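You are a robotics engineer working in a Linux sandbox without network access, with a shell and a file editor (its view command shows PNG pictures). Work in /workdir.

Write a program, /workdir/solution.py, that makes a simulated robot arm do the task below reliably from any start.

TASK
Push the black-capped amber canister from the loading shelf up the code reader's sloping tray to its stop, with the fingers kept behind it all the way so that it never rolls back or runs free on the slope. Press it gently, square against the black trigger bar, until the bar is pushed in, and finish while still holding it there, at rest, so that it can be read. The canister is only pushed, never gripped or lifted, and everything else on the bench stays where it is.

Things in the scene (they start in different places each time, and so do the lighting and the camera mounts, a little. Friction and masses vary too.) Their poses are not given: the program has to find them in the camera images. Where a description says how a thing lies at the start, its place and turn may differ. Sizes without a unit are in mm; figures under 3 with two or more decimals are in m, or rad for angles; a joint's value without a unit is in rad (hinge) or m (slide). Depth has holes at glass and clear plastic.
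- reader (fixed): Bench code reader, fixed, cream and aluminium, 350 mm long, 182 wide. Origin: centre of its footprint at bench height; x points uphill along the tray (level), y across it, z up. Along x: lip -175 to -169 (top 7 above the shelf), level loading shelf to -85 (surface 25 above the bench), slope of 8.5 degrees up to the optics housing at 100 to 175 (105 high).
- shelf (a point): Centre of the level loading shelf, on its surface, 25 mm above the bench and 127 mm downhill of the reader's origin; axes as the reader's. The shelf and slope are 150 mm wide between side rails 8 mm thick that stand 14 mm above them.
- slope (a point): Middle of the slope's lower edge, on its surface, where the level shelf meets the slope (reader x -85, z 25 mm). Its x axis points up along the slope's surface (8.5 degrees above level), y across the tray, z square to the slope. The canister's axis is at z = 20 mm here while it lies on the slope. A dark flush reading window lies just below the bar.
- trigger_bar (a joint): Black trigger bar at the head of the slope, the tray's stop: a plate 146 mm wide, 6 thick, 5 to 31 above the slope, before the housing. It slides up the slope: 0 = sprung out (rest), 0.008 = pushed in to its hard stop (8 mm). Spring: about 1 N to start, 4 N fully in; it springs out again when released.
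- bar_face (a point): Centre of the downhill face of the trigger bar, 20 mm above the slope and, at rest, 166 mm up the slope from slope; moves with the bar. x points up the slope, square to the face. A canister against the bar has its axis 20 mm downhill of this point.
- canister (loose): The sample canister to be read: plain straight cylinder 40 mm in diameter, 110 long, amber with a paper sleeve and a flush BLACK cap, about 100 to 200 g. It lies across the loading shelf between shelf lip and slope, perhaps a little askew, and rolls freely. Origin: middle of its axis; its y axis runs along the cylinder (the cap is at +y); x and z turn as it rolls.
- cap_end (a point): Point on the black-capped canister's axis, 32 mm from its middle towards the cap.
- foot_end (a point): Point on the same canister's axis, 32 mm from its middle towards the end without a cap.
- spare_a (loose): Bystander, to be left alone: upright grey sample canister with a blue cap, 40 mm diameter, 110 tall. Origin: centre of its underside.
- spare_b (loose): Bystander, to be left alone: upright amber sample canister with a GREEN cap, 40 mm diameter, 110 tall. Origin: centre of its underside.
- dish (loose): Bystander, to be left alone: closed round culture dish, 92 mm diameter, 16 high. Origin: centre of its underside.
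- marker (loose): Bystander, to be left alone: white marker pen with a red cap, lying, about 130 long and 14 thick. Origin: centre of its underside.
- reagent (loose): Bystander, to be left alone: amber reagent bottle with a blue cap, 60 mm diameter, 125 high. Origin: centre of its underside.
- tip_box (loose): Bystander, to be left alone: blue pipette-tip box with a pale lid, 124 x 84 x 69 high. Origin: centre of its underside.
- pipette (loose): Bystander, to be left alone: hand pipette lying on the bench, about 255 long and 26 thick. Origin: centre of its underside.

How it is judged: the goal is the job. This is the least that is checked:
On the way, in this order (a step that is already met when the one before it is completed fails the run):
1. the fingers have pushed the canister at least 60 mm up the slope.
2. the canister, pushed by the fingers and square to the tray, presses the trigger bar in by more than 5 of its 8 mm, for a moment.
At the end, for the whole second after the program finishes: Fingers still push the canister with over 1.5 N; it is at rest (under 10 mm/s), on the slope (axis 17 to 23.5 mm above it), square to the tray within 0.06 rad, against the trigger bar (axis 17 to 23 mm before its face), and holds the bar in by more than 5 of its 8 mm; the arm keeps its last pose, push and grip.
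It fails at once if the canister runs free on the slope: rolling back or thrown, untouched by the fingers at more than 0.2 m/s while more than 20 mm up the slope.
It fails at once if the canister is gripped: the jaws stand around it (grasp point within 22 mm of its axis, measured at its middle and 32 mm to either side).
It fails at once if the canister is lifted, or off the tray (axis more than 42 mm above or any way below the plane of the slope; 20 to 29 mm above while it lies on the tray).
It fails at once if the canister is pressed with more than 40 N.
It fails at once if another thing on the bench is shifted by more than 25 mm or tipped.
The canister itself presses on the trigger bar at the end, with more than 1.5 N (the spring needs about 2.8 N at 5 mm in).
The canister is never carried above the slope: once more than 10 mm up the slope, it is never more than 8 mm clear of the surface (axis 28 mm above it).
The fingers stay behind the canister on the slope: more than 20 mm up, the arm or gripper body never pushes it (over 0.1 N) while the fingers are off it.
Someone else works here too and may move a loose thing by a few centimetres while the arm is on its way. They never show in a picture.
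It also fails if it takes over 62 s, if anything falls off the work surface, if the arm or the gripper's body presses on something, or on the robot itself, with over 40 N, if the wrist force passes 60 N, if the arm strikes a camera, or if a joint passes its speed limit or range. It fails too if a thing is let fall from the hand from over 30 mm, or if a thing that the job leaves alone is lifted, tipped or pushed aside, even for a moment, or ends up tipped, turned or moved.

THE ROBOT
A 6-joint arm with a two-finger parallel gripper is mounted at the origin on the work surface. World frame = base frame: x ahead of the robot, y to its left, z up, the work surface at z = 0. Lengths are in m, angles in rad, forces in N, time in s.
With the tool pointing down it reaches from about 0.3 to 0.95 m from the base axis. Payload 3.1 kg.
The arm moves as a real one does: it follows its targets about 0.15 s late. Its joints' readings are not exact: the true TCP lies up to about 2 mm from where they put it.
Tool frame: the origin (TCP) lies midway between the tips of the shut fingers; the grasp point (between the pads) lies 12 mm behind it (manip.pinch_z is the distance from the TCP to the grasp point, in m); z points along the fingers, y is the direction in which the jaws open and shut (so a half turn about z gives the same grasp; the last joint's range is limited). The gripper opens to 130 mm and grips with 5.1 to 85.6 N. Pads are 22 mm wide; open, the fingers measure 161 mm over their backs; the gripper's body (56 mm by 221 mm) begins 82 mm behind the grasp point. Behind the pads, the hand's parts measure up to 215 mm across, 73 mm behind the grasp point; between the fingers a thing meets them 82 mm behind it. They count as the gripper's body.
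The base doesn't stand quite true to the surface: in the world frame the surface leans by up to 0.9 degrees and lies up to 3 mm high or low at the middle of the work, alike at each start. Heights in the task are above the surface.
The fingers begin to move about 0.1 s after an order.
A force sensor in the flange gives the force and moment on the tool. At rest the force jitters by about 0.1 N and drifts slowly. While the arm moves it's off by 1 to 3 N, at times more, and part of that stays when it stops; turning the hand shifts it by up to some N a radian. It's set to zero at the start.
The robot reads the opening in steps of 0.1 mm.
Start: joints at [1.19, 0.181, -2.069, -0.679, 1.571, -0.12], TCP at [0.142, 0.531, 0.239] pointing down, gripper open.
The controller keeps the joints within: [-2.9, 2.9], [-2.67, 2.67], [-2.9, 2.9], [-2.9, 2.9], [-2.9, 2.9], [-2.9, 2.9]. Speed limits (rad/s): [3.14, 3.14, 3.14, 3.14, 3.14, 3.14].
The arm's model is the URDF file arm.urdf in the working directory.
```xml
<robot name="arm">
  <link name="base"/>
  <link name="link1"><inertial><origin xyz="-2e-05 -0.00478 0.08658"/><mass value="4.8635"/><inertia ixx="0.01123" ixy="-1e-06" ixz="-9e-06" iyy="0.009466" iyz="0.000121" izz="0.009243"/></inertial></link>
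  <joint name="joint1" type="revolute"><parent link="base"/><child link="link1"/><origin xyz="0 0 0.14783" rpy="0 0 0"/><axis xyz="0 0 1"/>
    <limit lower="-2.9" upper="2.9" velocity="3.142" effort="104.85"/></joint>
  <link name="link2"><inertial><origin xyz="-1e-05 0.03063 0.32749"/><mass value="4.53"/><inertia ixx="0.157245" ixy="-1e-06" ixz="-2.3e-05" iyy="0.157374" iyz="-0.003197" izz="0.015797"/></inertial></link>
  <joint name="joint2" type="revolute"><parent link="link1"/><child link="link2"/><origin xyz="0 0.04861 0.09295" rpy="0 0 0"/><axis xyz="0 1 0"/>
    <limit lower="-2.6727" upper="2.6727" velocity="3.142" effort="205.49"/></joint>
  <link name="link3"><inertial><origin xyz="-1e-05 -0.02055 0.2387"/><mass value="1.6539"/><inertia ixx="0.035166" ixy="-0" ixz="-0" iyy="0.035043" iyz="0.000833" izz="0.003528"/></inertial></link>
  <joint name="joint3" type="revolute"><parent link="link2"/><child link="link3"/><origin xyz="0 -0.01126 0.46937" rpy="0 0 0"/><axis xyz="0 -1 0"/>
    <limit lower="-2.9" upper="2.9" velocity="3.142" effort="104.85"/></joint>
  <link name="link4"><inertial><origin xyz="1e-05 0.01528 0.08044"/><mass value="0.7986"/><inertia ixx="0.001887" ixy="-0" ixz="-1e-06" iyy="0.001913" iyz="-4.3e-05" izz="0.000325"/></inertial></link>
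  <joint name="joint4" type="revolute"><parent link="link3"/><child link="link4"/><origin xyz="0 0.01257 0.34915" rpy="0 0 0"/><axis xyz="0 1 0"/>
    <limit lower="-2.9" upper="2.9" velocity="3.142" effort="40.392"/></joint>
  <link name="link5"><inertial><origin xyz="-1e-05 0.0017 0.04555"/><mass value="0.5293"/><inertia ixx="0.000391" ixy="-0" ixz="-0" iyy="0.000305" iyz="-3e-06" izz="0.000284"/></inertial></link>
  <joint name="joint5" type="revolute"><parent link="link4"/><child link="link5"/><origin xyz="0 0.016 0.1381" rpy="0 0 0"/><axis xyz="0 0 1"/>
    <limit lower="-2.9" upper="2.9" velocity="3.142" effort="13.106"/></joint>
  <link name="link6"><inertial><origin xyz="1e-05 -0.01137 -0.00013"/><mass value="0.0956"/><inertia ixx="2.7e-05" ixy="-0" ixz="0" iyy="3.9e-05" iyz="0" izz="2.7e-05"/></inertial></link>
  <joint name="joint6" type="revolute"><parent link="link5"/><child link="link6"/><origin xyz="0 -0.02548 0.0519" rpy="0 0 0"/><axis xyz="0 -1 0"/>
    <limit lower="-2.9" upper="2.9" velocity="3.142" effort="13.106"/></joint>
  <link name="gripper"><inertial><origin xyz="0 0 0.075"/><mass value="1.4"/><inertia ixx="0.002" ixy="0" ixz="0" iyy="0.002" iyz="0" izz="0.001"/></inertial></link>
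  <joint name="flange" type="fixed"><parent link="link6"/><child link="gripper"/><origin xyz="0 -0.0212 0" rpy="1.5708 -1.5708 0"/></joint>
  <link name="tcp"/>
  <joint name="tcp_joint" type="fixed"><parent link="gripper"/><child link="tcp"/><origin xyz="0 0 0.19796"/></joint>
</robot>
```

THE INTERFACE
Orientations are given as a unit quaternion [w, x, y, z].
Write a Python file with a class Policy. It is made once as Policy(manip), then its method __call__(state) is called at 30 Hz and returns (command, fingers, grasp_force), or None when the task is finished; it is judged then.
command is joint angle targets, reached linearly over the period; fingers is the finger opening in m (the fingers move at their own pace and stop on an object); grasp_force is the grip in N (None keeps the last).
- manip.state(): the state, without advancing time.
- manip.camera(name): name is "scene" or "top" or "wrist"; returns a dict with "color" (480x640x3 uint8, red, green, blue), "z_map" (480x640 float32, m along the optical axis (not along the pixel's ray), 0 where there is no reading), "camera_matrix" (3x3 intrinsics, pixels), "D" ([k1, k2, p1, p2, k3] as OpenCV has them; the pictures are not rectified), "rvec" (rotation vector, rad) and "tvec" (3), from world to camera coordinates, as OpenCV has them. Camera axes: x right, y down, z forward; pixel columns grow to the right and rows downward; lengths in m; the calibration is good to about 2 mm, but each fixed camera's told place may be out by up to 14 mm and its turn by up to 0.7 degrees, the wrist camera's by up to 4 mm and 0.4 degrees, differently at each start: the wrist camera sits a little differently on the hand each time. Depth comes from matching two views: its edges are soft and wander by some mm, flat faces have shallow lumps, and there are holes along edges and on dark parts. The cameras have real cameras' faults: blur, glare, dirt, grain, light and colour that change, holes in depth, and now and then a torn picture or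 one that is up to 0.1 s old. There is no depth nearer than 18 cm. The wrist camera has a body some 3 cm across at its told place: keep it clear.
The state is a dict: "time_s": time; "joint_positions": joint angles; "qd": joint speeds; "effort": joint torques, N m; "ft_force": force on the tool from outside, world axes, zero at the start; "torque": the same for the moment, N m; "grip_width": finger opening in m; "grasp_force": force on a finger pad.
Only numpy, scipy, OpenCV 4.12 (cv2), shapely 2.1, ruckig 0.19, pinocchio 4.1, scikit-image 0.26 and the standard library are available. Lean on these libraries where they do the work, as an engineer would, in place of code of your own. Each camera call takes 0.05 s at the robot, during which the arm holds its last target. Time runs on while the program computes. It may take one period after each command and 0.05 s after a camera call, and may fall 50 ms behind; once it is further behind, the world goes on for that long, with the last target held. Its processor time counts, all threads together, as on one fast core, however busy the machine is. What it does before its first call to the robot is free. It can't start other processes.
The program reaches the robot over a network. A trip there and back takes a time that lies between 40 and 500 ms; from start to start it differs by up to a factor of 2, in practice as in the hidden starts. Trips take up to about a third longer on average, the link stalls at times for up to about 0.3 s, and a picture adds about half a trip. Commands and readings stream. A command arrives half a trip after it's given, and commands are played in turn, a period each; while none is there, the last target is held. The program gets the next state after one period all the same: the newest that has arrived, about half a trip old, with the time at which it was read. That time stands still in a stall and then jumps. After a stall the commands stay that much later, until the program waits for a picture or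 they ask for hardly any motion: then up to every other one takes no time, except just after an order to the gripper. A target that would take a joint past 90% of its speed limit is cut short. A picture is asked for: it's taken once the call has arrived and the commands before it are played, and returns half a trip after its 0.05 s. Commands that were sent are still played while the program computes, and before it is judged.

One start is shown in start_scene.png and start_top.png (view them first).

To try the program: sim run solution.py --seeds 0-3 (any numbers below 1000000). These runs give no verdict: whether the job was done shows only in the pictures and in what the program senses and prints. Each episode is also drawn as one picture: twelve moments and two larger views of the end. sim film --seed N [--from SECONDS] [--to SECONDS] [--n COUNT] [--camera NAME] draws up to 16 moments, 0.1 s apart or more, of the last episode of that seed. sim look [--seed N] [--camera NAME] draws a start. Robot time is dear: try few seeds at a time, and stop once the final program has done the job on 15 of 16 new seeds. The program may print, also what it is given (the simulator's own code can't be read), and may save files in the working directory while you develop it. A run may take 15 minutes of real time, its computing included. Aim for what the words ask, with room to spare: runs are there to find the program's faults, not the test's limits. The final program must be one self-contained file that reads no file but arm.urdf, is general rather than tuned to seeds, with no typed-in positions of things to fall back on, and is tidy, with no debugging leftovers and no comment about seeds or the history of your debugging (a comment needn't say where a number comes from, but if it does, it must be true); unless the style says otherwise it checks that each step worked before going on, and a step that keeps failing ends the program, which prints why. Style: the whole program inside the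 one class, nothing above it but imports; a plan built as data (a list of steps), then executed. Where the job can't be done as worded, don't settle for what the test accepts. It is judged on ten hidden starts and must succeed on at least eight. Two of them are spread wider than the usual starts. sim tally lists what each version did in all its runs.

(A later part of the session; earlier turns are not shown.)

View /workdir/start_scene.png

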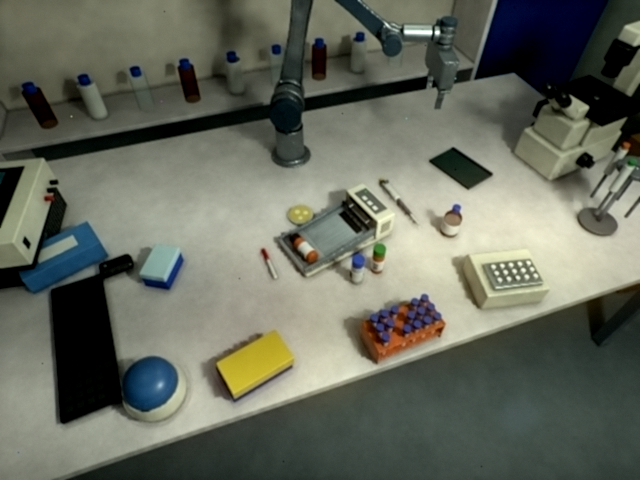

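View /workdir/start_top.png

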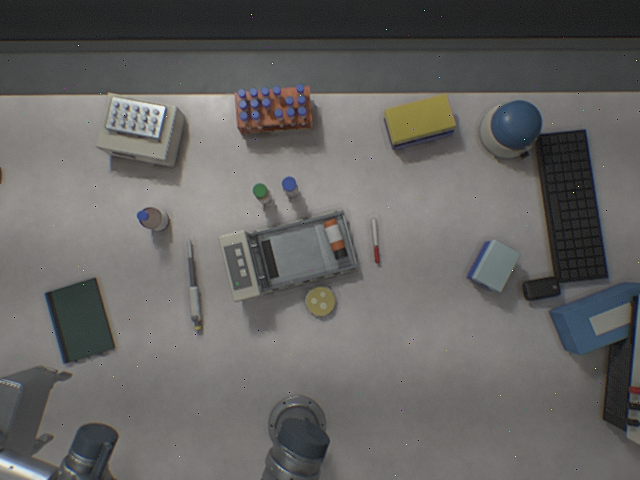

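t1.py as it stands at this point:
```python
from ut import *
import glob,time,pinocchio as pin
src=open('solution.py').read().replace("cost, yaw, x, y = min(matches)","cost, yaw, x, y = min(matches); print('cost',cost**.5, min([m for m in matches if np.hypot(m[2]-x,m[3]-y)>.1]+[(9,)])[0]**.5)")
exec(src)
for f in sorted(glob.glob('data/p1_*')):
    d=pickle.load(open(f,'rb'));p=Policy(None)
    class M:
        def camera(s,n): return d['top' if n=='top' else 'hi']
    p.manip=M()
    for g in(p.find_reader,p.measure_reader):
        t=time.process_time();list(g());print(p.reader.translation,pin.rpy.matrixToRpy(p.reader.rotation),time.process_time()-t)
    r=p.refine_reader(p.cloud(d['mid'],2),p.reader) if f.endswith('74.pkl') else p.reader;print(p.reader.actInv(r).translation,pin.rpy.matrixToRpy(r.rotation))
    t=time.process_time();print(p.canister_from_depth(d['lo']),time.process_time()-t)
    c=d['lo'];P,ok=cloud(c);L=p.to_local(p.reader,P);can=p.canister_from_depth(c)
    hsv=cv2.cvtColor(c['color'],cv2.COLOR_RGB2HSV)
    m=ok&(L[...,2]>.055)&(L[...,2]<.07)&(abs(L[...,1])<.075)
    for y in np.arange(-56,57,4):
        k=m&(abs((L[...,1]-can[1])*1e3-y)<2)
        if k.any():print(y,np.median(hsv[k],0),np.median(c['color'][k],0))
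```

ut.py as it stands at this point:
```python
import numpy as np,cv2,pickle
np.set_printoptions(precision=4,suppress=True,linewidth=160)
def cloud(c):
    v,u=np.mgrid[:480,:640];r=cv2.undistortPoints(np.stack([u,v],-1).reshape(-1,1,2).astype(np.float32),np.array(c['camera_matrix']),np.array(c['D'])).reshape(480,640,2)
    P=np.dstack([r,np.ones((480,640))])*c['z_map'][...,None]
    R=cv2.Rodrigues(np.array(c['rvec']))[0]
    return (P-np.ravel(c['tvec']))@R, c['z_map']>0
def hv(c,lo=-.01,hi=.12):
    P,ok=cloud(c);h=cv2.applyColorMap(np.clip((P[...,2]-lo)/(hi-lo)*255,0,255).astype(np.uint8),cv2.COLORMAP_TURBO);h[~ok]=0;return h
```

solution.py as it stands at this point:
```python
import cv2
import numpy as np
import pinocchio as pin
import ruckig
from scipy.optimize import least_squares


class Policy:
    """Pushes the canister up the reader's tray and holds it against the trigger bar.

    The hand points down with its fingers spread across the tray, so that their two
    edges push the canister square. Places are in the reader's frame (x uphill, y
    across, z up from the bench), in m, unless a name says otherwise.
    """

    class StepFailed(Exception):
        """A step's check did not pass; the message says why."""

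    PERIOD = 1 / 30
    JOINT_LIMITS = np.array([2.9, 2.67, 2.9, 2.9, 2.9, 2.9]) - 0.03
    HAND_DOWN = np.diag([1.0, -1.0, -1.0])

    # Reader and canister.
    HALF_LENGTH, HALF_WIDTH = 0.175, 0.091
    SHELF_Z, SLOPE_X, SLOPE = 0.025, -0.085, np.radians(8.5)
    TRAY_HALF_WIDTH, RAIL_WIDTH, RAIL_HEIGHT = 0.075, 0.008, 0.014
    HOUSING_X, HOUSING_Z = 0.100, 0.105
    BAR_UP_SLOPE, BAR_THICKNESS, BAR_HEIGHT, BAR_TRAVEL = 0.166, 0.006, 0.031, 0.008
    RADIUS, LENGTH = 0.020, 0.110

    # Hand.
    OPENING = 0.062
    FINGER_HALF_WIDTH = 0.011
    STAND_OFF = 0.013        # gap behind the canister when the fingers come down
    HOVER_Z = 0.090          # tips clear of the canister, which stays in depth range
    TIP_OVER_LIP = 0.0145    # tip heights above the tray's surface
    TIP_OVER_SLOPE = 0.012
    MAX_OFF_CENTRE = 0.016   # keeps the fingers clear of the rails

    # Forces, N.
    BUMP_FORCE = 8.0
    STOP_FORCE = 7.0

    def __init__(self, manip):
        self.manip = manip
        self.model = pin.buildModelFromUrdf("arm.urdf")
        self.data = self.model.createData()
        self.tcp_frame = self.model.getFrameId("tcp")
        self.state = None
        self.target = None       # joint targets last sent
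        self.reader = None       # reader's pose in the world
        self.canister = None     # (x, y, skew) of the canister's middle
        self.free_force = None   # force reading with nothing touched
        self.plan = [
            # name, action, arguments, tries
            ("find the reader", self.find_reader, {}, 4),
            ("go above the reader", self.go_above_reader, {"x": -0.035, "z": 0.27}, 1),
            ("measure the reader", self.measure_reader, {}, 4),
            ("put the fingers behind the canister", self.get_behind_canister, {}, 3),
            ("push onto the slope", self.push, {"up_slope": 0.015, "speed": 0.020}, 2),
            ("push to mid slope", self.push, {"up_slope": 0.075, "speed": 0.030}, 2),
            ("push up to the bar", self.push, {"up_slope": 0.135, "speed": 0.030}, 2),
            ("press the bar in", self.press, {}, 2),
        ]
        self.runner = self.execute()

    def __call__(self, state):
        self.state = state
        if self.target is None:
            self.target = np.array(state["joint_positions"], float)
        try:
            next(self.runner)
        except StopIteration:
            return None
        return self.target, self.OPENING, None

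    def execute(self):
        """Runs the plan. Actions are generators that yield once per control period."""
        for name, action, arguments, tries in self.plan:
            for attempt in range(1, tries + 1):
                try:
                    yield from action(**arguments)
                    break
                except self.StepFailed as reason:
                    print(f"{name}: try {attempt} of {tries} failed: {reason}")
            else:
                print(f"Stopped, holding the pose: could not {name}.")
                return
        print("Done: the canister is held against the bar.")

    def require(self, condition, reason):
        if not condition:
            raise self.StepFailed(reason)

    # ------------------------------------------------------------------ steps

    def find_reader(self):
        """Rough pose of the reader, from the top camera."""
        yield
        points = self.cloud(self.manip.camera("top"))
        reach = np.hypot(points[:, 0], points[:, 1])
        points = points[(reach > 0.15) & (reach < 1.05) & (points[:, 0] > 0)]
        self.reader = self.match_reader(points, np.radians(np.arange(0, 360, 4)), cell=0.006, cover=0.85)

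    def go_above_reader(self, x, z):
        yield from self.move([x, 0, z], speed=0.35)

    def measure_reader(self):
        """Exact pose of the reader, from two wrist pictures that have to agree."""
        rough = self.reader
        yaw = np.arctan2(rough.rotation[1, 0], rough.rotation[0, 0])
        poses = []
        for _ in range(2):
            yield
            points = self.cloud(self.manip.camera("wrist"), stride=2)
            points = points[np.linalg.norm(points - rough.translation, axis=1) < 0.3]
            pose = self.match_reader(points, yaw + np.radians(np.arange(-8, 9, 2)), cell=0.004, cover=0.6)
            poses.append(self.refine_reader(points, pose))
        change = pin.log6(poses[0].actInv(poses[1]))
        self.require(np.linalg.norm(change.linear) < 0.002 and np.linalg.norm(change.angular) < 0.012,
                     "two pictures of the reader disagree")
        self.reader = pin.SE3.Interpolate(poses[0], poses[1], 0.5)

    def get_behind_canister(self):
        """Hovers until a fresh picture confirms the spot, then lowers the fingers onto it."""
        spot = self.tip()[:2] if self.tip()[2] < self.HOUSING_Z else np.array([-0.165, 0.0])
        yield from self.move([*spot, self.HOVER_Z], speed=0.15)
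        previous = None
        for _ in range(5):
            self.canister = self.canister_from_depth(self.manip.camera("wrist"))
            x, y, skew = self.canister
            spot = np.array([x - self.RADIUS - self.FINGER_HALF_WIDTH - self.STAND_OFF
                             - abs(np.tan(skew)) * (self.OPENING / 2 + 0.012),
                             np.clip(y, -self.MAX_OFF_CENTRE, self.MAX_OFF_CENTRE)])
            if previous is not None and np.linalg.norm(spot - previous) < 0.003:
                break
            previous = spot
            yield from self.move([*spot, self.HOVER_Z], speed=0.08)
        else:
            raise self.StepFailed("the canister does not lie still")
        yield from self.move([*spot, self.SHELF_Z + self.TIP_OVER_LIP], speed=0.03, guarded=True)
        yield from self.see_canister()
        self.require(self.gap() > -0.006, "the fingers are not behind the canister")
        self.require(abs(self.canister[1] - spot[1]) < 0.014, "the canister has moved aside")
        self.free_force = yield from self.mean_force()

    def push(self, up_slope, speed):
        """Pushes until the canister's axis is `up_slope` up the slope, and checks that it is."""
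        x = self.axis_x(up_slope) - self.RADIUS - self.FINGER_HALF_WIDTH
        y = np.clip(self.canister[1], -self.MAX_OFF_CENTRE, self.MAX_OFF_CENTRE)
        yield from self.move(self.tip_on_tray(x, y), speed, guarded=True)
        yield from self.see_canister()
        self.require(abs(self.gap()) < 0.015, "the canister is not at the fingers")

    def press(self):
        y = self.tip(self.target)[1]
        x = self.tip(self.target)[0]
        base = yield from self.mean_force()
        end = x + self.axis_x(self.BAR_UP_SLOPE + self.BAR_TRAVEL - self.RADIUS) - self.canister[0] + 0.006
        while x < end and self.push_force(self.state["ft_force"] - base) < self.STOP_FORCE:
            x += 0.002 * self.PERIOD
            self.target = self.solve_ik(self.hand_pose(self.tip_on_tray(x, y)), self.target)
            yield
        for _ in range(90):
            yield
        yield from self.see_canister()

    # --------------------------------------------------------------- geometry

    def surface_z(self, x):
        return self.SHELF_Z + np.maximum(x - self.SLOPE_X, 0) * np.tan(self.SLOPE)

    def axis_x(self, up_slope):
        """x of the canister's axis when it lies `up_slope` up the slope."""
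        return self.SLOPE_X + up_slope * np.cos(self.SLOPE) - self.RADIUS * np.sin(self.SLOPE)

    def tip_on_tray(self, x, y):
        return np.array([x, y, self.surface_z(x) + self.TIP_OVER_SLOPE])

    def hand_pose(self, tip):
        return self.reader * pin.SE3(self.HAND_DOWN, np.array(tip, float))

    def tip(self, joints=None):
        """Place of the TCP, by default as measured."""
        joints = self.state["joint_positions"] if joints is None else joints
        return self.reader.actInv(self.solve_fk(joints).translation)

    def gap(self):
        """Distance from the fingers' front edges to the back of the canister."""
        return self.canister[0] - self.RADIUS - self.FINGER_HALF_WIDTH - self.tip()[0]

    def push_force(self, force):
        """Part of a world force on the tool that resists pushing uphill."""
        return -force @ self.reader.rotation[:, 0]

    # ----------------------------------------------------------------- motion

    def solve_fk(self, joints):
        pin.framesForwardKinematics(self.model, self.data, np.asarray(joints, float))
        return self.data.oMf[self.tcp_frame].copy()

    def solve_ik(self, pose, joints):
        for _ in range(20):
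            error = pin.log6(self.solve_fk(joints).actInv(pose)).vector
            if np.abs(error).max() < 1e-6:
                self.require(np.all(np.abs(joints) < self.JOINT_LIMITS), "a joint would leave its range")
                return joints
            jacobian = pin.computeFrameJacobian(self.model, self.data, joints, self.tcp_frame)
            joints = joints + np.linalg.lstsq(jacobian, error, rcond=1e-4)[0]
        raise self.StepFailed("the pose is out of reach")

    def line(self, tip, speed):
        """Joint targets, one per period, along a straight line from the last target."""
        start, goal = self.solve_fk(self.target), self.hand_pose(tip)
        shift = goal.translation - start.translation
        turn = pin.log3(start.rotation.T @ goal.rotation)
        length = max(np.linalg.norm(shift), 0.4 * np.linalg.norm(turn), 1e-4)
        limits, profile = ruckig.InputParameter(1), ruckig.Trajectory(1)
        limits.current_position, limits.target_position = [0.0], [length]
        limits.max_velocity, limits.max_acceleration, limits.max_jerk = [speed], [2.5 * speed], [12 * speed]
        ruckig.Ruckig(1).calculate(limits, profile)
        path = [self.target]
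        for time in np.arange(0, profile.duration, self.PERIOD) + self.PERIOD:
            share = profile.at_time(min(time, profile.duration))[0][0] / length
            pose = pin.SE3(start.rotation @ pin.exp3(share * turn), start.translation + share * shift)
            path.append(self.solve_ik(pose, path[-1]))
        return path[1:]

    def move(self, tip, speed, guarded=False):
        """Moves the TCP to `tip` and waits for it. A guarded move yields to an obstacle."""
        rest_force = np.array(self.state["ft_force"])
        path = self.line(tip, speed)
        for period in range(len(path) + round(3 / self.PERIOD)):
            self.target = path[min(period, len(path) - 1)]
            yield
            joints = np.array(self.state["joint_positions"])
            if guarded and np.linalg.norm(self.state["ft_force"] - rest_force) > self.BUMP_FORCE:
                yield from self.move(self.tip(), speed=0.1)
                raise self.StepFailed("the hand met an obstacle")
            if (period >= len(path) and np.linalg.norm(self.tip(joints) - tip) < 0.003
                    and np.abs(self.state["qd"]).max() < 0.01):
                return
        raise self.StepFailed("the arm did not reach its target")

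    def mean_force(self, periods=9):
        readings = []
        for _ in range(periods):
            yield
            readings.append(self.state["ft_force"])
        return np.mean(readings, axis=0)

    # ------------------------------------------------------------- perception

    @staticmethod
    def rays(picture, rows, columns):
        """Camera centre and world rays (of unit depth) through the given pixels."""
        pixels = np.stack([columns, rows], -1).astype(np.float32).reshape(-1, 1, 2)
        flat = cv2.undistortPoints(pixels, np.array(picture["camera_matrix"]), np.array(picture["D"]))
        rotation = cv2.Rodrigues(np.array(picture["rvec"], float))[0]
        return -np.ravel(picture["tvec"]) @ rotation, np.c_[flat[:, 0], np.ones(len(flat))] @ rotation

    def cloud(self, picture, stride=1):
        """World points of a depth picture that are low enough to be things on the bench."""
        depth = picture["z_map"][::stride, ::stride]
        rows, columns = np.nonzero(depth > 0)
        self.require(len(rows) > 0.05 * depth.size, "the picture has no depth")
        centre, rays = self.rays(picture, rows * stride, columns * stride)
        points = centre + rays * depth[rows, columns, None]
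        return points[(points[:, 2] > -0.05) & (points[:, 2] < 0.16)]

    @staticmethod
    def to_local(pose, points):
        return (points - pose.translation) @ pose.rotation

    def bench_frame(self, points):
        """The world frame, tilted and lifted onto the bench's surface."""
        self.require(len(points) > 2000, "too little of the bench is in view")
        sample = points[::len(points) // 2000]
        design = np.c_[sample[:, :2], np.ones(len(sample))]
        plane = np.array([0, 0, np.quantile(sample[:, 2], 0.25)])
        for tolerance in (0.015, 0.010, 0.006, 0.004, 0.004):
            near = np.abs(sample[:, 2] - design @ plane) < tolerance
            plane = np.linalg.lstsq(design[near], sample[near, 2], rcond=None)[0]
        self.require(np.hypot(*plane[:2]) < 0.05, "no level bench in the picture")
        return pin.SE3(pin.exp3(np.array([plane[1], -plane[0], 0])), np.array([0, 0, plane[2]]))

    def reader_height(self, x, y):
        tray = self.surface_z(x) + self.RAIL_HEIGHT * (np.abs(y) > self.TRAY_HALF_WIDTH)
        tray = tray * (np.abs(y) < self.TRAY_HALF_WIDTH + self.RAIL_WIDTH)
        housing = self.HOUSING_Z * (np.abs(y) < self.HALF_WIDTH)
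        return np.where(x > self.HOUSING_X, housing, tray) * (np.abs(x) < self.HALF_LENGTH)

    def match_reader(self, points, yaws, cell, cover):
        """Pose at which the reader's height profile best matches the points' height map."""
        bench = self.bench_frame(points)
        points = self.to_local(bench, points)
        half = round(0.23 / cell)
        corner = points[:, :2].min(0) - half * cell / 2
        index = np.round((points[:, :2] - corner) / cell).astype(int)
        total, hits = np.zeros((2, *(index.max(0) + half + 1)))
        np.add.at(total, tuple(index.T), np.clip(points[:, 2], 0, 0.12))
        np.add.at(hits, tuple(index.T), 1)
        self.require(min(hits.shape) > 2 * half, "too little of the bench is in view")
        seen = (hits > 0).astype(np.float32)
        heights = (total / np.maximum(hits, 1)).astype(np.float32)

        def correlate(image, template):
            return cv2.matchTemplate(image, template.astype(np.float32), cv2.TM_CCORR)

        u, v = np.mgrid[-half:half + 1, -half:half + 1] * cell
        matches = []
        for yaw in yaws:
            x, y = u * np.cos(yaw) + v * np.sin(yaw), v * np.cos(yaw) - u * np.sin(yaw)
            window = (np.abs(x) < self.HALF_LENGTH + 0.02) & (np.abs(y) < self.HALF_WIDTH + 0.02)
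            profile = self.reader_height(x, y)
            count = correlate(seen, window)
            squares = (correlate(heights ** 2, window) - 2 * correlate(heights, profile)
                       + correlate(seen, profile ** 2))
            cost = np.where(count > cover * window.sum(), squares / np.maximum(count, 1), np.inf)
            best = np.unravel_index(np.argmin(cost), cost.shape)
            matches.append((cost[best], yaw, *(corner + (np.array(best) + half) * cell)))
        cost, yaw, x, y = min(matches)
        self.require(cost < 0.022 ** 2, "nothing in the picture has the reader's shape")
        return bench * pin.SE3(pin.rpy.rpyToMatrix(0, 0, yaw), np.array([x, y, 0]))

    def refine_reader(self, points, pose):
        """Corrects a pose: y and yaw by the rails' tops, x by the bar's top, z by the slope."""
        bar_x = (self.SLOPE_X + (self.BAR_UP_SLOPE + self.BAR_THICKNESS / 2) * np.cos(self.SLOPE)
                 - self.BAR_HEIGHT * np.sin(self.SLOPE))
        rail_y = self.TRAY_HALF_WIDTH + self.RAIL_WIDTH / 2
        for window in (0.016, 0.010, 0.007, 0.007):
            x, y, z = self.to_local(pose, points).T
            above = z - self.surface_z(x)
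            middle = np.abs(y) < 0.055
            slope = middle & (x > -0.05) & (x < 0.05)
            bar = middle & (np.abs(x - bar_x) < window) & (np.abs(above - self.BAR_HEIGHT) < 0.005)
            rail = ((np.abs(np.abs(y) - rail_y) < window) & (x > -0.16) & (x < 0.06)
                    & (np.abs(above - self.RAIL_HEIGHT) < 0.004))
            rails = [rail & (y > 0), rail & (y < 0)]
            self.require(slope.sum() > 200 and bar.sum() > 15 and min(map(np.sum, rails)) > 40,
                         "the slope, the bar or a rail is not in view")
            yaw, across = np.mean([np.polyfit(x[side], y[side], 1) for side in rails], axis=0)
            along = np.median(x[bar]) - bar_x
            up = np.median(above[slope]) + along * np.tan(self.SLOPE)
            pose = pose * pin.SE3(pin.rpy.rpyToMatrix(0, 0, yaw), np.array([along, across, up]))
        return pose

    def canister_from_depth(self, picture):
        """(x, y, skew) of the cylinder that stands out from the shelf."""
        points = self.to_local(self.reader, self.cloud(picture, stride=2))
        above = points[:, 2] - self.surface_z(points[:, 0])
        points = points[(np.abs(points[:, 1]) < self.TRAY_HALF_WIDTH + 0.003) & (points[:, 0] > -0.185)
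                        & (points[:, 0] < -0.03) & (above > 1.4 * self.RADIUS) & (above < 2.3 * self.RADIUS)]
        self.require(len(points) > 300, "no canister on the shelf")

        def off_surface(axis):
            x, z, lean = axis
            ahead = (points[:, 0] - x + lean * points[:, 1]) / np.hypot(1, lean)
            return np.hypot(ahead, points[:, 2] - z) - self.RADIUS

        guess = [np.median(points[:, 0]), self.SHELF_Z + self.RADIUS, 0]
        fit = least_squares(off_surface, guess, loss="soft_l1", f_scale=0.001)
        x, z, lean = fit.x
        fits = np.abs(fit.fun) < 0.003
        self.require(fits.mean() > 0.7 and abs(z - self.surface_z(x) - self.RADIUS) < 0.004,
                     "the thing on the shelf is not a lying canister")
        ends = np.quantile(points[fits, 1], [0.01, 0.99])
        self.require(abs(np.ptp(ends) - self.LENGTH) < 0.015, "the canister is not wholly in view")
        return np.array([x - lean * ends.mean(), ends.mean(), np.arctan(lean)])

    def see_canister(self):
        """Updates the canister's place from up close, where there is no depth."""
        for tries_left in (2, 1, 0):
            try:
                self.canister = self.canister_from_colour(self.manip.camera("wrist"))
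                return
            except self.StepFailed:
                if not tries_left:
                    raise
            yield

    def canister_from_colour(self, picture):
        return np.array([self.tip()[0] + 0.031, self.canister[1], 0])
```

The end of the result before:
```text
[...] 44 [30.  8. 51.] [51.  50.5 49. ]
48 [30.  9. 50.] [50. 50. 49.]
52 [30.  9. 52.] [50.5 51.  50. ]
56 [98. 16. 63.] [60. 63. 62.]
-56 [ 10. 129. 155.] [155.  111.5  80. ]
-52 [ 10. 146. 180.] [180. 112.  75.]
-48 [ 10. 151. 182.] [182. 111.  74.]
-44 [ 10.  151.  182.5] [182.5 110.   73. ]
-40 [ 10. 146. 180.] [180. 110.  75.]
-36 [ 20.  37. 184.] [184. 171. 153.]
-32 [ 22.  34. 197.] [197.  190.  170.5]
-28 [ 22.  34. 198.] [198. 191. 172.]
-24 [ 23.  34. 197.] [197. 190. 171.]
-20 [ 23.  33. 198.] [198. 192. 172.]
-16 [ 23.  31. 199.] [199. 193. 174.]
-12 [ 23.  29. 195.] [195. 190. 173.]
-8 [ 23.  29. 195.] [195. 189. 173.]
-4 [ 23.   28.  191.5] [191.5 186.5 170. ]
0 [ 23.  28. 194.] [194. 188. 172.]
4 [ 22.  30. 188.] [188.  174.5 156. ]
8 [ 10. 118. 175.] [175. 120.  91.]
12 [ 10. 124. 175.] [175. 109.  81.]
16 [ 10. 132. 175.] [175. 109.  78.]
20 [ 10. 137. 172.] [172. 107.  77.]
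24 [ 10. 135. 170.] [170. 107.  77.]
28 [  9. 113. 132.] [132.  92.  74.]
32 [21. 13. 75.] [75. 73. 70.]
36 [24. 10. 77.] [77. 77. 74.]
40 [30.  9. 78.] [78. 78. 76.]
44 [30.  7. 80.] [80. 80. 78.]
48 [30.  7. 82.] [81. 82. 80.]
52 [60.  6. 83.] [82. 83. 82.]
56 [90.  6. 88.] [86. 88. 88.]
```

```bash
cd /workdir; python - <<'E'
s=open('solution.py').read()
s=s[:s.index("    def canister_from_colour")]+'''    def canister_from_colour(self, picture):
        """(x, y, skew) from the amber bands on both sides of the sleeve, ahead of the fingers."""
        colour = cv2.medianBlur(picture["color"], 3).astype(np.float32)
        centre, rays = self.rays(picture, *np.indices(colour.shape[:2]))
        centre, rays = self.reader.actInv(centre), rays @ self.reader.rotation
        ahead, aside = (rays[:, :2] / -rays[:, 2:]).T.reshape(2, *colour.shape[:2])
        tip_x = self.tip()[0]
        axis_z = self.axis_z(tip_x + self.FINGER_HALF_WIDTH + self.RADIUS)
        drop = centre[2] - axis_z - 0.8 * self.RADIUS    # down to the mean height of the visible skin
        x, y = centre[0] + drop * ahead, centre[1] + drop * aside
        region = (np.abs(y) < self.TRAY_HALF_WIDTH + 0.003) & (x > tip_x) & (x < tip_x + 0.1)

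        red, green = colour[..., 0], colour[..., 1]
        amber = (red - green) / (red + green + 10)
        grey, full = np.quantile(amber[region], [0.5, 0.96])
        self.require(full - grey > 0.04, "no canister ahead of the fingers")
        mask = (region & (amber > (grey + full) / 2)).astype(np.uint8)
        mask = cv2.morphologyEx(mask, cv2.MORPH_OPEN, np.ones((3, 3), np.uint8))
        mask = cv2.morphologyEx(mask, cv2.MORPH_CLOSE, np.ones((25, 3), np.uint8))
        count, labels, stats, _ = cv2.connectedComponentsWithStats(mask)
        self.require(count > 2, "the canister's amber bands are not in view")

        bands = []
        for label in 1 + np.argsort(-stats[1:, cv2.CC_STAT_AREA])[:2]:
            band = labels == label
            edges = np.quantile(np.arctan(ahead[band]), [0.02, 0.98])
            self.require(abs(np.ptp(np.tan(edges)) * (centre[2] - axis_z) - 2 * self.RADIUS) < 0.008,
                         "an amber band is not as wide as the canister")
            band_x = centre[0] + (centre[2] - axis_z) * np.tan(edges.mean())
            bands.append(np.array([band_x, np.median(y[band])]))
        wide, narrow = bands
        span = wide - narrow
        self.require(abs(np.linalg.norm(span) - (self.WIDE_BAND - self.NARROW_BAND)) < 0.008,
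                     "the amber bands are not spaced like the canister's")
        middle = wide - span * self.WIDE_BAND / (self.WIDE_BAND - self.NARROW_BAND)
        return np.array([*middle, np.arctan(-span[0] / span[1])])
'''
s=s.replace('''    def tip_on_tray''','''    def axis_z(self, x):
        """Height of the canister's axis when it lies at `x`."""
        return self.surface_z(x + self.RADIUS * np.tan(self.SLOPE / 2)) + self.RADIUS

    def tip_on_tray''')
s=s.replace("abs(z - self.surface_z(x) - self.RADIUS)","abs(z - self.axis_z(x))")
s=s.replace("    RADIUS, LENGTH = 0.020, 0.110\n","    RADIUS, LENGTH = 0.020, 0.110\n    WIDE_BAND, NARROW_BAND = 0.0185, -0.0465    # middles of the amber bands, towards the cap\n")
open('solution.py','w').write(s)
s=open('t1.py').read()
s=s[:s.index("    c=d['lo']")]+"    p.state={'joint_positions':d['lo']['q']};t=time.process_time();print('colour',p.canister_from_colour(d['lo']),time.process_time()-t)\n"
open('t1.py','w').write(s)
E
python t1.py
```

```text
cost 0.013815602 0.025917972
[ 0.534   0.0232 -0.0013] [-0.0088 -0.0123  1.885 ] 0.814577513
cost 0.015926618 3.0
cost 0.015926618 3.0
[ 0.5408 -0.0036 -0.0004] [-0.0075  0.0008  1.8987] 0.14449424099999986
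[-0.0004  0.0004  0.0005] [-0.0075  0.0009  1.8998]
[-0.13   -0.0005 -0.0204] 0.012430828999999921
colour [-0.1295 -0.0005 -0.0163] 0.07632883999999995
cost 0.01640682 0.02621504
[0.6359 0.0158 0.0063] [-0.01   -0.0104  1.2567] 0.8444196009999998
cost 0.013371975 3.0
cost 0.013371975 3.0
[0.6203 0.006  0.0023] [-0.01   -0.0059  1.2944] 0.14874503400000005
[0. 0. 0.] [-0.01   -0.0059  1.2944]
[-0.1251  0.0061 -0.1077] 0.012084419000000235
colour [-0.1243  0.0056 -0.1214] 0.07526091800000012
```

```bash
cd /workdir; sh mkdev.sh; sim run dev.py --seeds 2-3; cat > lg.py <<'E'
import sys,pickle,numpy as np,glob
np.set_printoptions(precision=2,suppress=True,linewidth=160)
for f in sorted(glob.glob('data/r_*'))[-int(sys.argv[1]):]:
    L=pickle.load(open(f,'rb'))['log'];print(f)
    L=L[L[:,3]<.08]
    for i in range(0,len(L),6):
        r=L[i:i+6].mean(0);print('%.1f'%r[0],r[1:4]*1e3,r[4:7]*1e3,r[7:10],r[10:])
E
python lg.py 2
```

```text
seed 2: ran (22.92 s, 0.41 s of it while the program computed)
  peaks (forces smoothed over 0.04 s; joint_speed as a share of its limit): {'wrist_N': 2.03, 'joint_speed': 0.24}
  printed:
    depth 7.0 [-124.7    6.2 -105.1]
    depth 8.3 [-124.7    6.3 -106.5]
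    colour 11.2 [-123.7    5.8 -120.7] tip [-173.5    6.3   39.7] gap 18.8
    colour 16.1 [-75.4   6.    0.3] tip [-104.5    5.8   37. ] gap -2.0
    push to mid slope: try 1 of 2 failed: an amber band is not as wide as the canister
    push to mid slope: try 2 of 2 failed: an amber band is not as wide as the canister
    Stopped, holding the pose: could not push to mid slope.
    data/r_1799221910_6200_0057.pkl yaw [-0.01  -0.006  1.293]
seed 3: ran (20.24 s, 0.38 s of it while the program computed)
  peaks (forces smoothed over 0.04 s; joint_speed as a share of its limit): {'wrist_N': 2.19, 'joint_speed': 0.3}
  printed:
    depth 6.9 [-133.2   -0.9  -80.8]
    depth 8.4 [-133.2   -0.5  -81. ]
    colour 11.2 [-132.7   -1.3  -85.2] tip [-180.7   -0.5   39.8] gap 17.0
    push onto the slope: try 1 of 2 failed: an amber band is not as wide as the canister
    push onto the slope: try 2 of 2 failed: an amber band is not as wide as the canister
    Stopped, holding the pose: could not push onto the slope.
    data/r_1799221908_5856_0123.pkl yaw [-5.00e-03 -1.00e-03  1.64e+00]
seed 2 drawn, picture: /workdir/pics/film_6_2.png
seed 3 drawn, picture: /workdir/pics/film_6_3.png
2 run
data/r_1799221908_5856_0123.pkl
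9.4 [-180.67   -0.76   76.63] [-180.98   -1.49   86.91] [0.07 0.74 0.04] [0.01 0.01 0.  ]
9.6 [-180.68   -0.72   70.63] [-181.01   -1.52   81.93] [-0.06  0.36  0.29] [0.01 0.   0.01]
9.8 [-180.68   -0.67   64.63] [-180.77   -0.99   75.62] [0.05 0.4  0.18] [0.02 0.01 0.  ]
10.0 [-180.69   -0.63   58.63] [-180.71   -0.81   69.8 ] [0.12 0.33 0.02] [0.01 0.01 0.  ]
10.2 [-180.69   -0.59   52.63] [-180.69   -0.71   63.77] [-0.09  0.32 -0.  ] [0.02 0.01 0.  ]
10.4 [-180.7    -0.55   46.68] [-180.67   -0.67   58.05] [ 0.01  0.82 -0.25] [ 0.01  0.   -0.  ]
10.6 [-180.7    -0.51   41.87] [-180.68   -0.63   51.86] [ 0.21  0.55 -0.22] [0.01 0.   0.01]
10.8 [-180.7    -0.5    39.75] [-180.66   -0.55   46.04] [ 0.2   0.28 -0.31] [0.   0.01 0.01]
11.0 [-180.7    -0.49   39.5 ] [-180.66   -0.48   41.79] [ 0.16  0.41 -0.15] [0.   0.01 0.  ]
11.3 [-180.7    -0.49   39.5 ] [-180.7   -0.5   40. ] [ 0.32  0.26 -0.2 ] [0.01 0.01 0.01]
11.7 [-180.7    -0.49   39.5 ] [-180.71   -0.5    39.52] [ 0.15  0.48 -0.22] [ 0.02  0.01 -0.  ]
11.9 [-180.59   -0.5    39.5 ] [-180.74   -0.5    39.52] [ 0.1   0.48 -0.11] [0.01 0.01 0.01]
12.1 [-179.4    -0.51   39.46] [-180.73   -0.5    39.51] [ 0.11  0.52 -0.14] [0.02 0.   0.  ]
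12.3 [-176.39   -0.54   39.36] [-180.68   -0.4    39.46] [ 0.12  0.43 -0.14] [ 0.01  0.01 -0.  ]
12.5 [-172.46   -0.58   39.23] [-179.75   -0.06   39.17] [-0.04  0.44 -0.22] [0.01 0.02 0.01]
12.7 [-168.46   -0.63   39.1 ] [-176.31   -0.09   38.64] [-0.06  0.4  -0.29] [0.01 0.01 0.  ]
12.9 [-164.46   -0.67   38.97] [-172.02   -0.14   38.06] [ 0.03  0.15 -0.44] [ 0.01  0.01 -0.  ]
13.1 [-160.46   -0.71   38.84] [-168.03   -0.4    38.45] [-0.19  0.41 -0.36] [ 0.01  0.02 -0.  ]
13.3 [-156.47   -0.75   38.71] [-165.28   -0.47   38.96] [-0.95  0.36  0.19] [-0.04  0.13 -0.02]
13.5 [-152.47   -0.8    38.58] [-162.06   -0.29   38.94] [-1.01  0.31 -0.12] [-0.04  0.15 -0.03]
13.7 [-148.47   -0.84   38.45] [-157.26   -0.59   38.8 ] [-1.31  0.33  0.67] [-0.02  0.18 -0.01]
13.9 [-144.47   -0.88   38.32] [-152.73   -0.75   38.62] [-1.15  0.63  0.47] [ 0.01  0.19 -0.01]
14.1 [-140.48   -0.92   38.19] [-148.54   -0.84   38.47] [-0.82  0.75  0.55] [0.01 0.2  0.  ]
14.3 [-136.48   -0.97   38.06] [-144.4    -0.9    38.33] [-1.1   0.23  0.57] [0.01 0.21 0.  ]
14.5 [-132.48   -1.01   37.93] [-140.4    -0.94   38.2 ] [-0.92  0.53  0.51] [0.01 0.19 0.  ]
14.7 [-128.48   -1.05   37.8 ] [-136.46   -0.97   38.05] [-0.95  0.66  0.45] [0.01 0.19 0.01]
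14.9 [-124.49   -1.1    37.67] [-132.51   -1.02   37.93] [-1.43  0.86  0.47] [0.01 0.2  0.  ]
15.1 [-120.49   -1.14   37.53] [-128.57   -1.06   37.8 ] [-1.39  0.4   0.73] [0.02 0.2  0.01]
15.3 [-116.49   -1.18   37.4 ] [-124.54   -1.09   37.66] [-1.22  0.54  0.59] [ 0.   0.2 -0. ]
15.5 [-112.49   -1.22   37.27] [-120.47   -1.15   37.53] [-1.33  0.22  0.57] [0.01 0.21 0.  ]
15.7 [-108.55   -1.27   37.14] [-116.5    -1.22   37.43] [-1.17 -0.27  0.71] [-0.01  0.25  0.  ]
15.9 [-105.49   -1.3    37.04] [-112.66   -1.29   37.36] [-1.74  0.21  0.71] [-0.02  0.31 -0.  ]
16.1 [-104.24   -1.31   37.  ] [-108.69   -1.29   37.17] [-1.91  0.5   0.46] [-0.   0.3 -0. ]
16.3 [-104.12   -1.31   37.  ] [-105.61   -1.3    37.03] [-1.51  0.34  0.97] [-0.02  0.27 -0.01]
16.8 [-104.12   -1.31   37.  ] [-104.25   -1.29   36.96] [-1.43  0.55  0.42] [-0.    0.25 -0.01]
17.7 [-104.12   -1.31   37.  ] [-104.11   -1.32   37.04] [-1.    0.55  0.1 ] [ 0.02  0.17 -0.01]
18.1 [-104.12   -1.31   37.  ] [-104.1    -1.32   37.05] [-0.73  0.59  0.14] [ 0.03  0.15 -0.01]
data/r_1799221910_6200_0057.pkl
9.4 [-173.24    6.27   76.63] [-173.28    5.85   87.64] [-0.13 -0.16  0.19] [ 0.01  0.01 -0.  ]
9.5 [-173.25    6.28   70.63] [-173.27    6.15   81.82] [-0.34 -0.22  0.11] [ 0.01  0.01 -0.  ]
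9.7 [-173.25    6.29   64.63] [-173.28    6.27   76.21] [-0.36 -0.13  0.08] [ 0.    0.02 -0.  ]
10.0 [-173.25    6.3    58.63] [-173.32    6.24   70.73] [-0.2  -0.02  0.37] [ 0.01  0.01 -0.01]
10.2 [-173.26    6.31   52.63] [-173.35    6.26   65.34] [-0.33 -0.08  0.25] [ 0.02  0.01 -0.01]
10.4 [-173.26    6.32   46.68] [-173.39    6.29   59.33] [-0.32 -0.09  0.38] [0.01 0.01 0.  ]
10.6 [-173.26    6.33   41.87] [-173.42    6.3    53.35] [-0.26 -0.01  0.02] [ 0.01  0.01 -0.01]
10.8 [-173.27    6.34   39.75] [-173.45    6.32   47.5 ] [ 0.04 -0.25  0.31] [ 0.01  0.01 -0.  ]
10.9 [-173.27    6.34   39.5 ] [-173.49    6.36   42.65] [-0.36 -0.16  0.4 ] [ 0.01  0.01 -0.01]
11.2 [-173.27    6.34   39.5 ] [-173.51    6.33   40.13] [-0.21 -0.06  0.43] [ 0.01  0.01 -0.01]
11.7 [-173.27    6.34   39.5 ] [-173.45    6.33   39.52] [-0.25 -0.11  0.56] [ 0.01  0.01 -0.  ]
11.9 [-173.24    6.34   39.5 ] [-173.31    6.33   39.52] [-0.18 -0.27  0.56] [ 0.    0.01 -0.  ]
12.1 [-172.56    6.33   39.48] [-173.26    6.34   39.5 ] [-0.27 -0.27  0.42] [ 0.01  0.01 -0.01]
12.3 [-170.13    6.31   39.39] [-173.14    6.33   39.51] [-0.3  -0.22  0.38] [-0.    0.02 -0.  ]
12.5 [-166.35    6.29   39.25] [-172.06    6.36   39.44] [-0.58 -0.41  0.33] [ 0.01  0.02 -0.01]
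12.7 [-162.36    6.26   39.11] [-169.27    6.34   39.34] [-0.81 -0.19  0.27] [ 0.01  0.01 -0.01]
12.9 [-158.36    6.23   38.96] [-165.45    6.42   39.15] [-0.4  -0.03  0.18] [ 0.01  0.01 -0.02]
13.1 [-154.36    6.2    38.82] [-161.46    6.54   38.94] [-0.44 -0.13  0.01] [ 0.01  0.01 -0.  ]
13.3 [-150.37    6.17   38.67] [-157.54    6.68   38.7 ] [-0.41 -0.11  0.02] [-0.01  0.03 -0.01]
13.5 [-146.37    6.14   38.53] [-154.45    6.74   38.57] [-1.1  -0.2   0.59] [-0.06  0.11 -0.03]
13.7 [-142.37    6.11   38.38] [-150.58    6.68   38.39] [-1.17 -0.35  0.29] [-0.05  0.11 -0.04]
13.9 [-138.37    6.08   38.24] [-145.86    6.28   38.45] [-1.43 -0.24  0.85] [ 0.01  0.2  -0.  ]
14.1 [-134.38    6.05   38.09] [-141.56    6.07   38.42] [-1.36 -0.27  0.86] [ 0.02  0.19 -0.  ]
14.3 [-130.38    6.02   37.95] [-137.57    5.97   38.31] [-1.18 -0.1   0.54] [-0.    0.18 -0.01]
14.5 [-126.38    5.99   37.81] [-133.47    5.85   38.21] [-1.12  0.07  0.82] [ 0.03  0.2  -0.02]
14.7 [-122.38    5.96   37.66] [-129.64    5.76   38.12] [-1.18 -0.25  0.84] [-0.02  0.18 -0.02]
14.9 [-118.39    5.93   37.52] [-125.54    5.75   37.95] [-1.5   0.06  0.62] [-0.02  0.19 -0.01]
15.1 [-114.39    5.91   37.37] [-121.64    5.87   37.7 ] [-1.45  0.36  0.89] [-0.02  0.19 -0.01]
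15.3 [-110.4     5.88   37.23] [-117.68    5.9    37.52] [-1.09  0.32  1.04] [ 0.01  0.18 -0.01]
15.5 [-106.74    5.85   37.09] [-113.64    5.86   37.37] [-1.36  0.11  1.28] [-0.01  0.22 -0.02]
15.7 [-104.61    5.83   37.02] [-109.85    5.81   37.25] [-1.52 -0.03  1.35] [-0.    0.3  -0.01]
15.9 [-104.13    5.83   37.  ] [-106.39    5.84   37.09] [-1.59 -0.08  1.06] [-0.04  0.26 -0.01]
16.2 [-104.11    5.83   37.  ] [-104.56    5.86   36.99] [-1.51  0.08  0.94] [-0.04  0.21 -0.03]
16.6 [-103.4     5.83   37.07] [-104.14    5.87   36.96] [-1.27 -0.1   0.68] [-0.02  0.19 -0.03]
16.8 [-100.23    5.84   37.39] [-104.12    5.87   36.97] [-1.45 -0.32  0.72] [-0.03  0.2  -0.04]
17.0 [-94.79   5.86  37.95] [-103.08    5.84   37.01] [-1.75 -0.38  0.73] [-0.02  0.24 -0.02]
17.2 [-88.82   5.88  38.55] [-100.98    5.88   37.04] [-1.89 -0.06  0.76] [-0.04  0.26 -0.03]
17.4 [-82.85   5.9   39.15] [-96.5    6.07  37.08] [-2.47 -0.16  0.64] [-0.05  0.33 -0.01]
17.6 [-76.89   5.92  39.76] [-90.59   6.24  37.37] [-1.85 -0.25  1.09] [-0.    0.28 -0.  ]
17.8 [-70.92   5.94  40.36] [-84.51   6.08  38.52] [-1.93 -0.07  0.93] [ 0.    0.28 -0.01]
18.0 [-64.95   5.96  40.97] [-78.59   5.96  39.45] [-2.43 -0.3   0.95] [-0.04  0.29 -0.  ]
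18.2 [-58.98   5.98  41.57] [-72.68   5.93  40.16] [-1.2   0.01  1.39] [ 0.04  0.27 -0.  ]
18.4 [-53.03   6.    42.18] [-66.88   5.95  40.76] [-1.37 -0.1   1.38] [ 0.02  0.29 -0.01]
18.6 [-47.87   6.01  42.7 ] [-60.79   5.98  41.38] [-1.7  -0.02  0.75] [ 0.    0.29 -0.01]
18.8 [-45.23   6.02  42.97] [-54.85   6.    41.98] [-2.03 -0.39  0.75] [-0.04  0.3  -0.01]
19.0 [-44.78   6.02  43.01] [-50.25   6.    42.46] [-1.06  0.    0.68] [-0.04  0.24 -0.02]
19.2 [-44.78   6.02  43.01] [-46.42   6.04  42.83] [-1.5  -0.05  0.55] [-0.03  0.23 -0.01]
19.9 [-44.78   6.02  43.01] [-44.85   6.07  42.94] [-1.31 -0.14  0.45] [-0.03  0.19 -0.03]
20.5 [-44.78   6.02  43.01] [-44.75   6.05  43.03] [-0.91 -0.18  0.19] [-0.    0.14 -0.03]
21.1 [-44.78   6.02  43.01] [-44.7    6.04  43.1 ] [-1.03 -0.24  0.05] [ 0.    0.14 -0.02]
```

```bash
cd /workdir; cat > pv.py <<'E'
import sys,pickle,numpy as np,glob,cv2
rows=[]
for f in sorted(glob.glob('data/r_*'))[-int(sys.argv[1]):]:
    P=pickle.load(open(f,'rb'))['pics'];r=[P[int(i)]['color'][:380,:,::-1] for i in sys.argv[2:]];rows.append(np.hstack(r))
cv2.imwrite('m.png',np.vstack(rows))
E
python pv.py 2 5 6 -1
```

View /workdir/m.png

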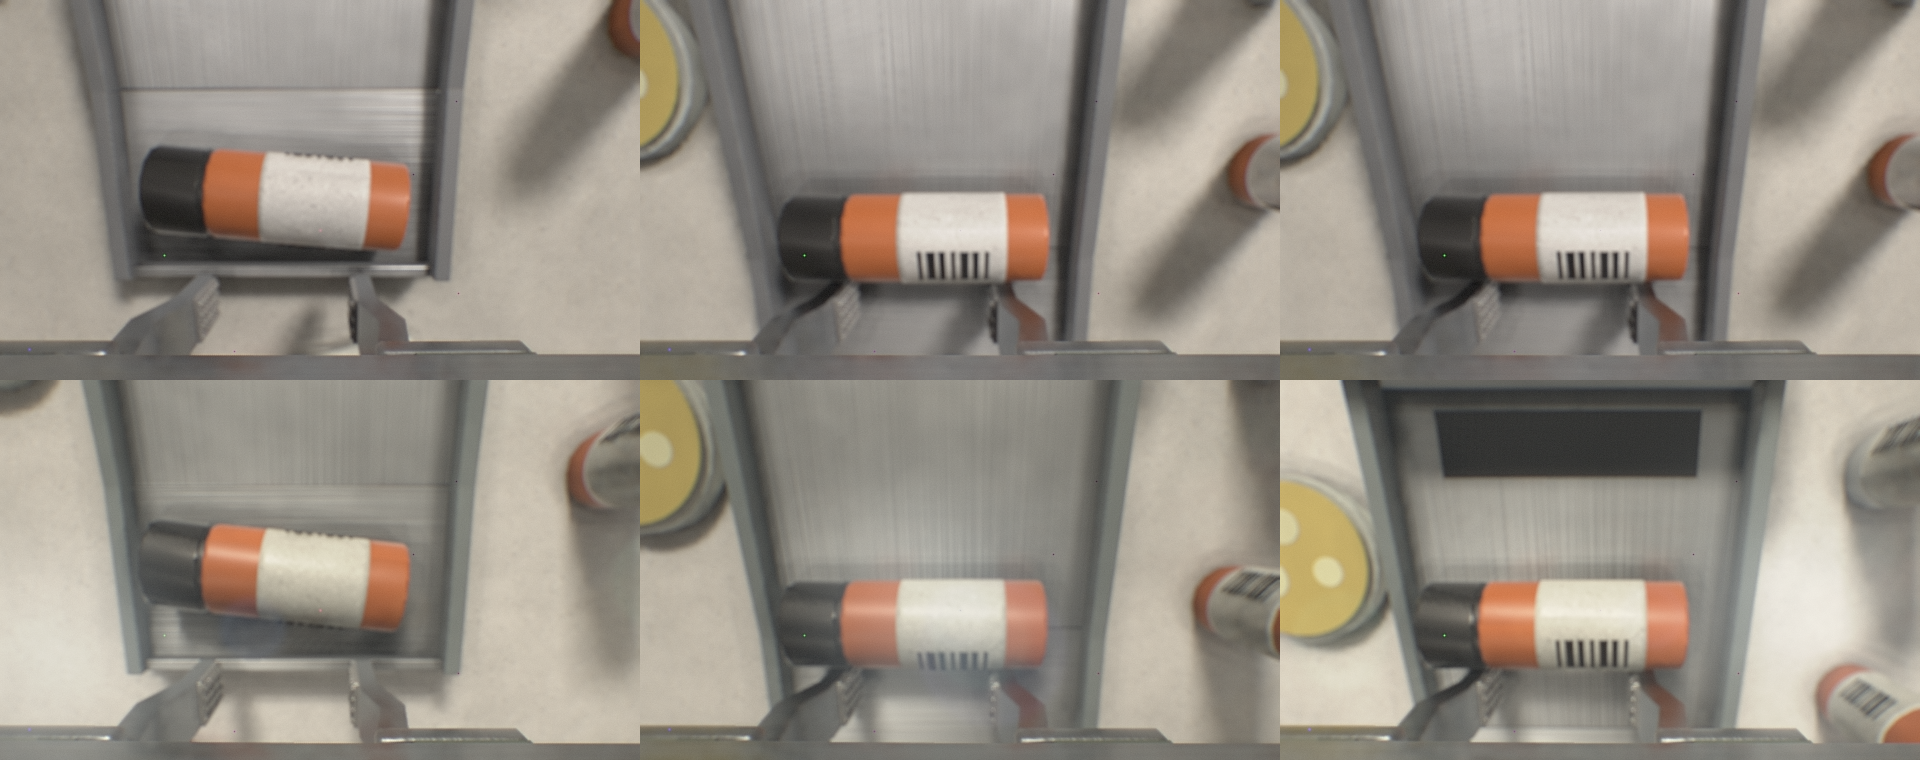

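```bash
cd /workdir; python - <<'E'
s=open('solution.py').read()
a=s.index("        region = (np.abs(y) < self.TRAY");b=s.index("        wide, narrow = bands")
s=s[:a]+'''        # The region starts a little ahead of the fingers, because they mirror the amber.
        region = (np.abs(y) < self.TRAY_HALF_WIDTH + 0.003) & (x > tip_x + 0.017) & (x < tip_x + 0.1)

        red, green = colour[..., 0], colour[..., 1]
        amber = (red - green) / (red + green + 10)
        grey, full = np.quantile(amber[region], [0.5, 0.96])
        self.require(full - grey > 0.04, "no canister ahead of the fingers")
        mask = (region & (amber > grey + 0.4 * (full - grey))).astype(np.uint8)
        mask = cv2.morphologyEx(mask, cv2.MORPH_OPEN, np.ones((5, 9), np.uint8))
        mask = cv2.morphologyEx(mask, cv2.MORPH_CLOSE, np.ones((25, 3), np.uint8))
        count, labels, stats, _ = cv2.connectedComponentsWithStats(mask)
        self.require(count > 2, "the canister's amber bands are not in view")

        bands = []
        for label in 1 + np.argsort(-stats[1:, cv2.CC_STAT_AREA])[:2]:
            band = labels == label
            self.require(self.RADIUS < np.ptp(x[band]) < 3 * self.RADIUS,
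                         "an amber band is not the size of the canister")
            # Rays along the band's uphill outline are tangent to the cylinder.
            outline = np.where(band, ahead, -np.inf).max(axis=0)[band.any(axis=0)]
            tangent = np.median(outline)
            band_x = centre[0] + (centre[2] - axis_z) * tangent - self.RADIUS * np.hypot(1, tangent)
            bands.append(np.array([band_x, np.median(y[band])]))
        if np.ptp(y[labels == label]) > self.RADIUS + 0.0005 and False:
            pass
'''+s[b:]
s=s.replace('''        if np.ptp(y[labels == label]) > self.RADIUS + 0.0005 and False:
            pass
''','')
open('solution.py','w').write(s)
E
cat > t2.py <<'E'
from ut import *
import glob,sys,pinocchio as pin
from solution import Policy
for f in sorted(glob.glob('data/r_*'))[-int(sys.argv[1]):]:
    d=pickle.load(open(f,'rb'));p=Policy(None);print(f)
    for c in d['pics'][3:]:
        p.reader=pin.SE3(c['reader']);p.state=c['st']
        if p.tip()[2]>.2: continue
        try:
            k=p.canister_from_colour(c);print(k*1e3,p.tip()*1e3,round((k[0]-p.tip()[0]-.031)*1e3,1))
        except Exception as e:print(e)
E
python t2.py 2
```

```text
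data/r_1799221908_5856_0123.pkl
[-133.9358   -1.3059  -84.5125] [-165.3706    0.0892   90.4697] 0.4
[-134.0521   -1.0469  -87.9511] [-180.9517   -0.4156   89.9313] 15.9
[-134.0044   -1.3847  -88.8846] [-180.6889   -0.5194   39.7994] 15.7
[-74.168   -1.3136  -0.7841] [-104.2533   -1.3024   36.959 ] -0.9
[-74.1927  -1.3202  -0.8555] [-104.0724   -1.2849   36.9381] -1.1
[-74.2044  -1.31    -0.8484] [-104.1146   -1.2974   36.9549] -1.1
[-74.2087  -1.3287  -0.8439] [-104.086    -1.312    37.0382] -1.1
[-74.2076  -1.3102  -0.8536] [-104.1178   -1.3277   37.0665] -1.1
[-74.2083  -1.3209  -0.8426] [-104.0973   -1.3111   37.0533] -1.1
data/r_1799221910_6200_0057.pkl
[-125.345     5.6848 -114.2646] [-165.0372   -0.1239   90.3457] 8.7
[-125.2798    5.7783 -113.8873] [-174.0118    6.2658   89.7086] 17.7
[-125.1601    5.8018 -116.2256] [-173.5123    6.3234   39.7391] 17.4
[-76.9333   6.0514  -0.6029] [-104.4821    5.8496   37.0138] -3.5
[-17.9059   6.3236   5.7519] [-44.9383   6.0886  42.9232] -4.0
[-17.8903   6.2899   5.7616] [-44.7566   6.0661  42.9551] -4.1
[-17.9093   6.2937   5.7472] [-44.7603   6.076   42.9395] -4.1
[-17.546    6.2816  -0.3885] [-44.7229   6.0449  43.0741] -3.8
[-17.5369   6.3033  -0.4991] [-44.6892   6.0438  43.0908] -3.8
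[-17.5348   6.2995  -0.554 ] [-44.7162   6.0391  43.1132] -3.8
```

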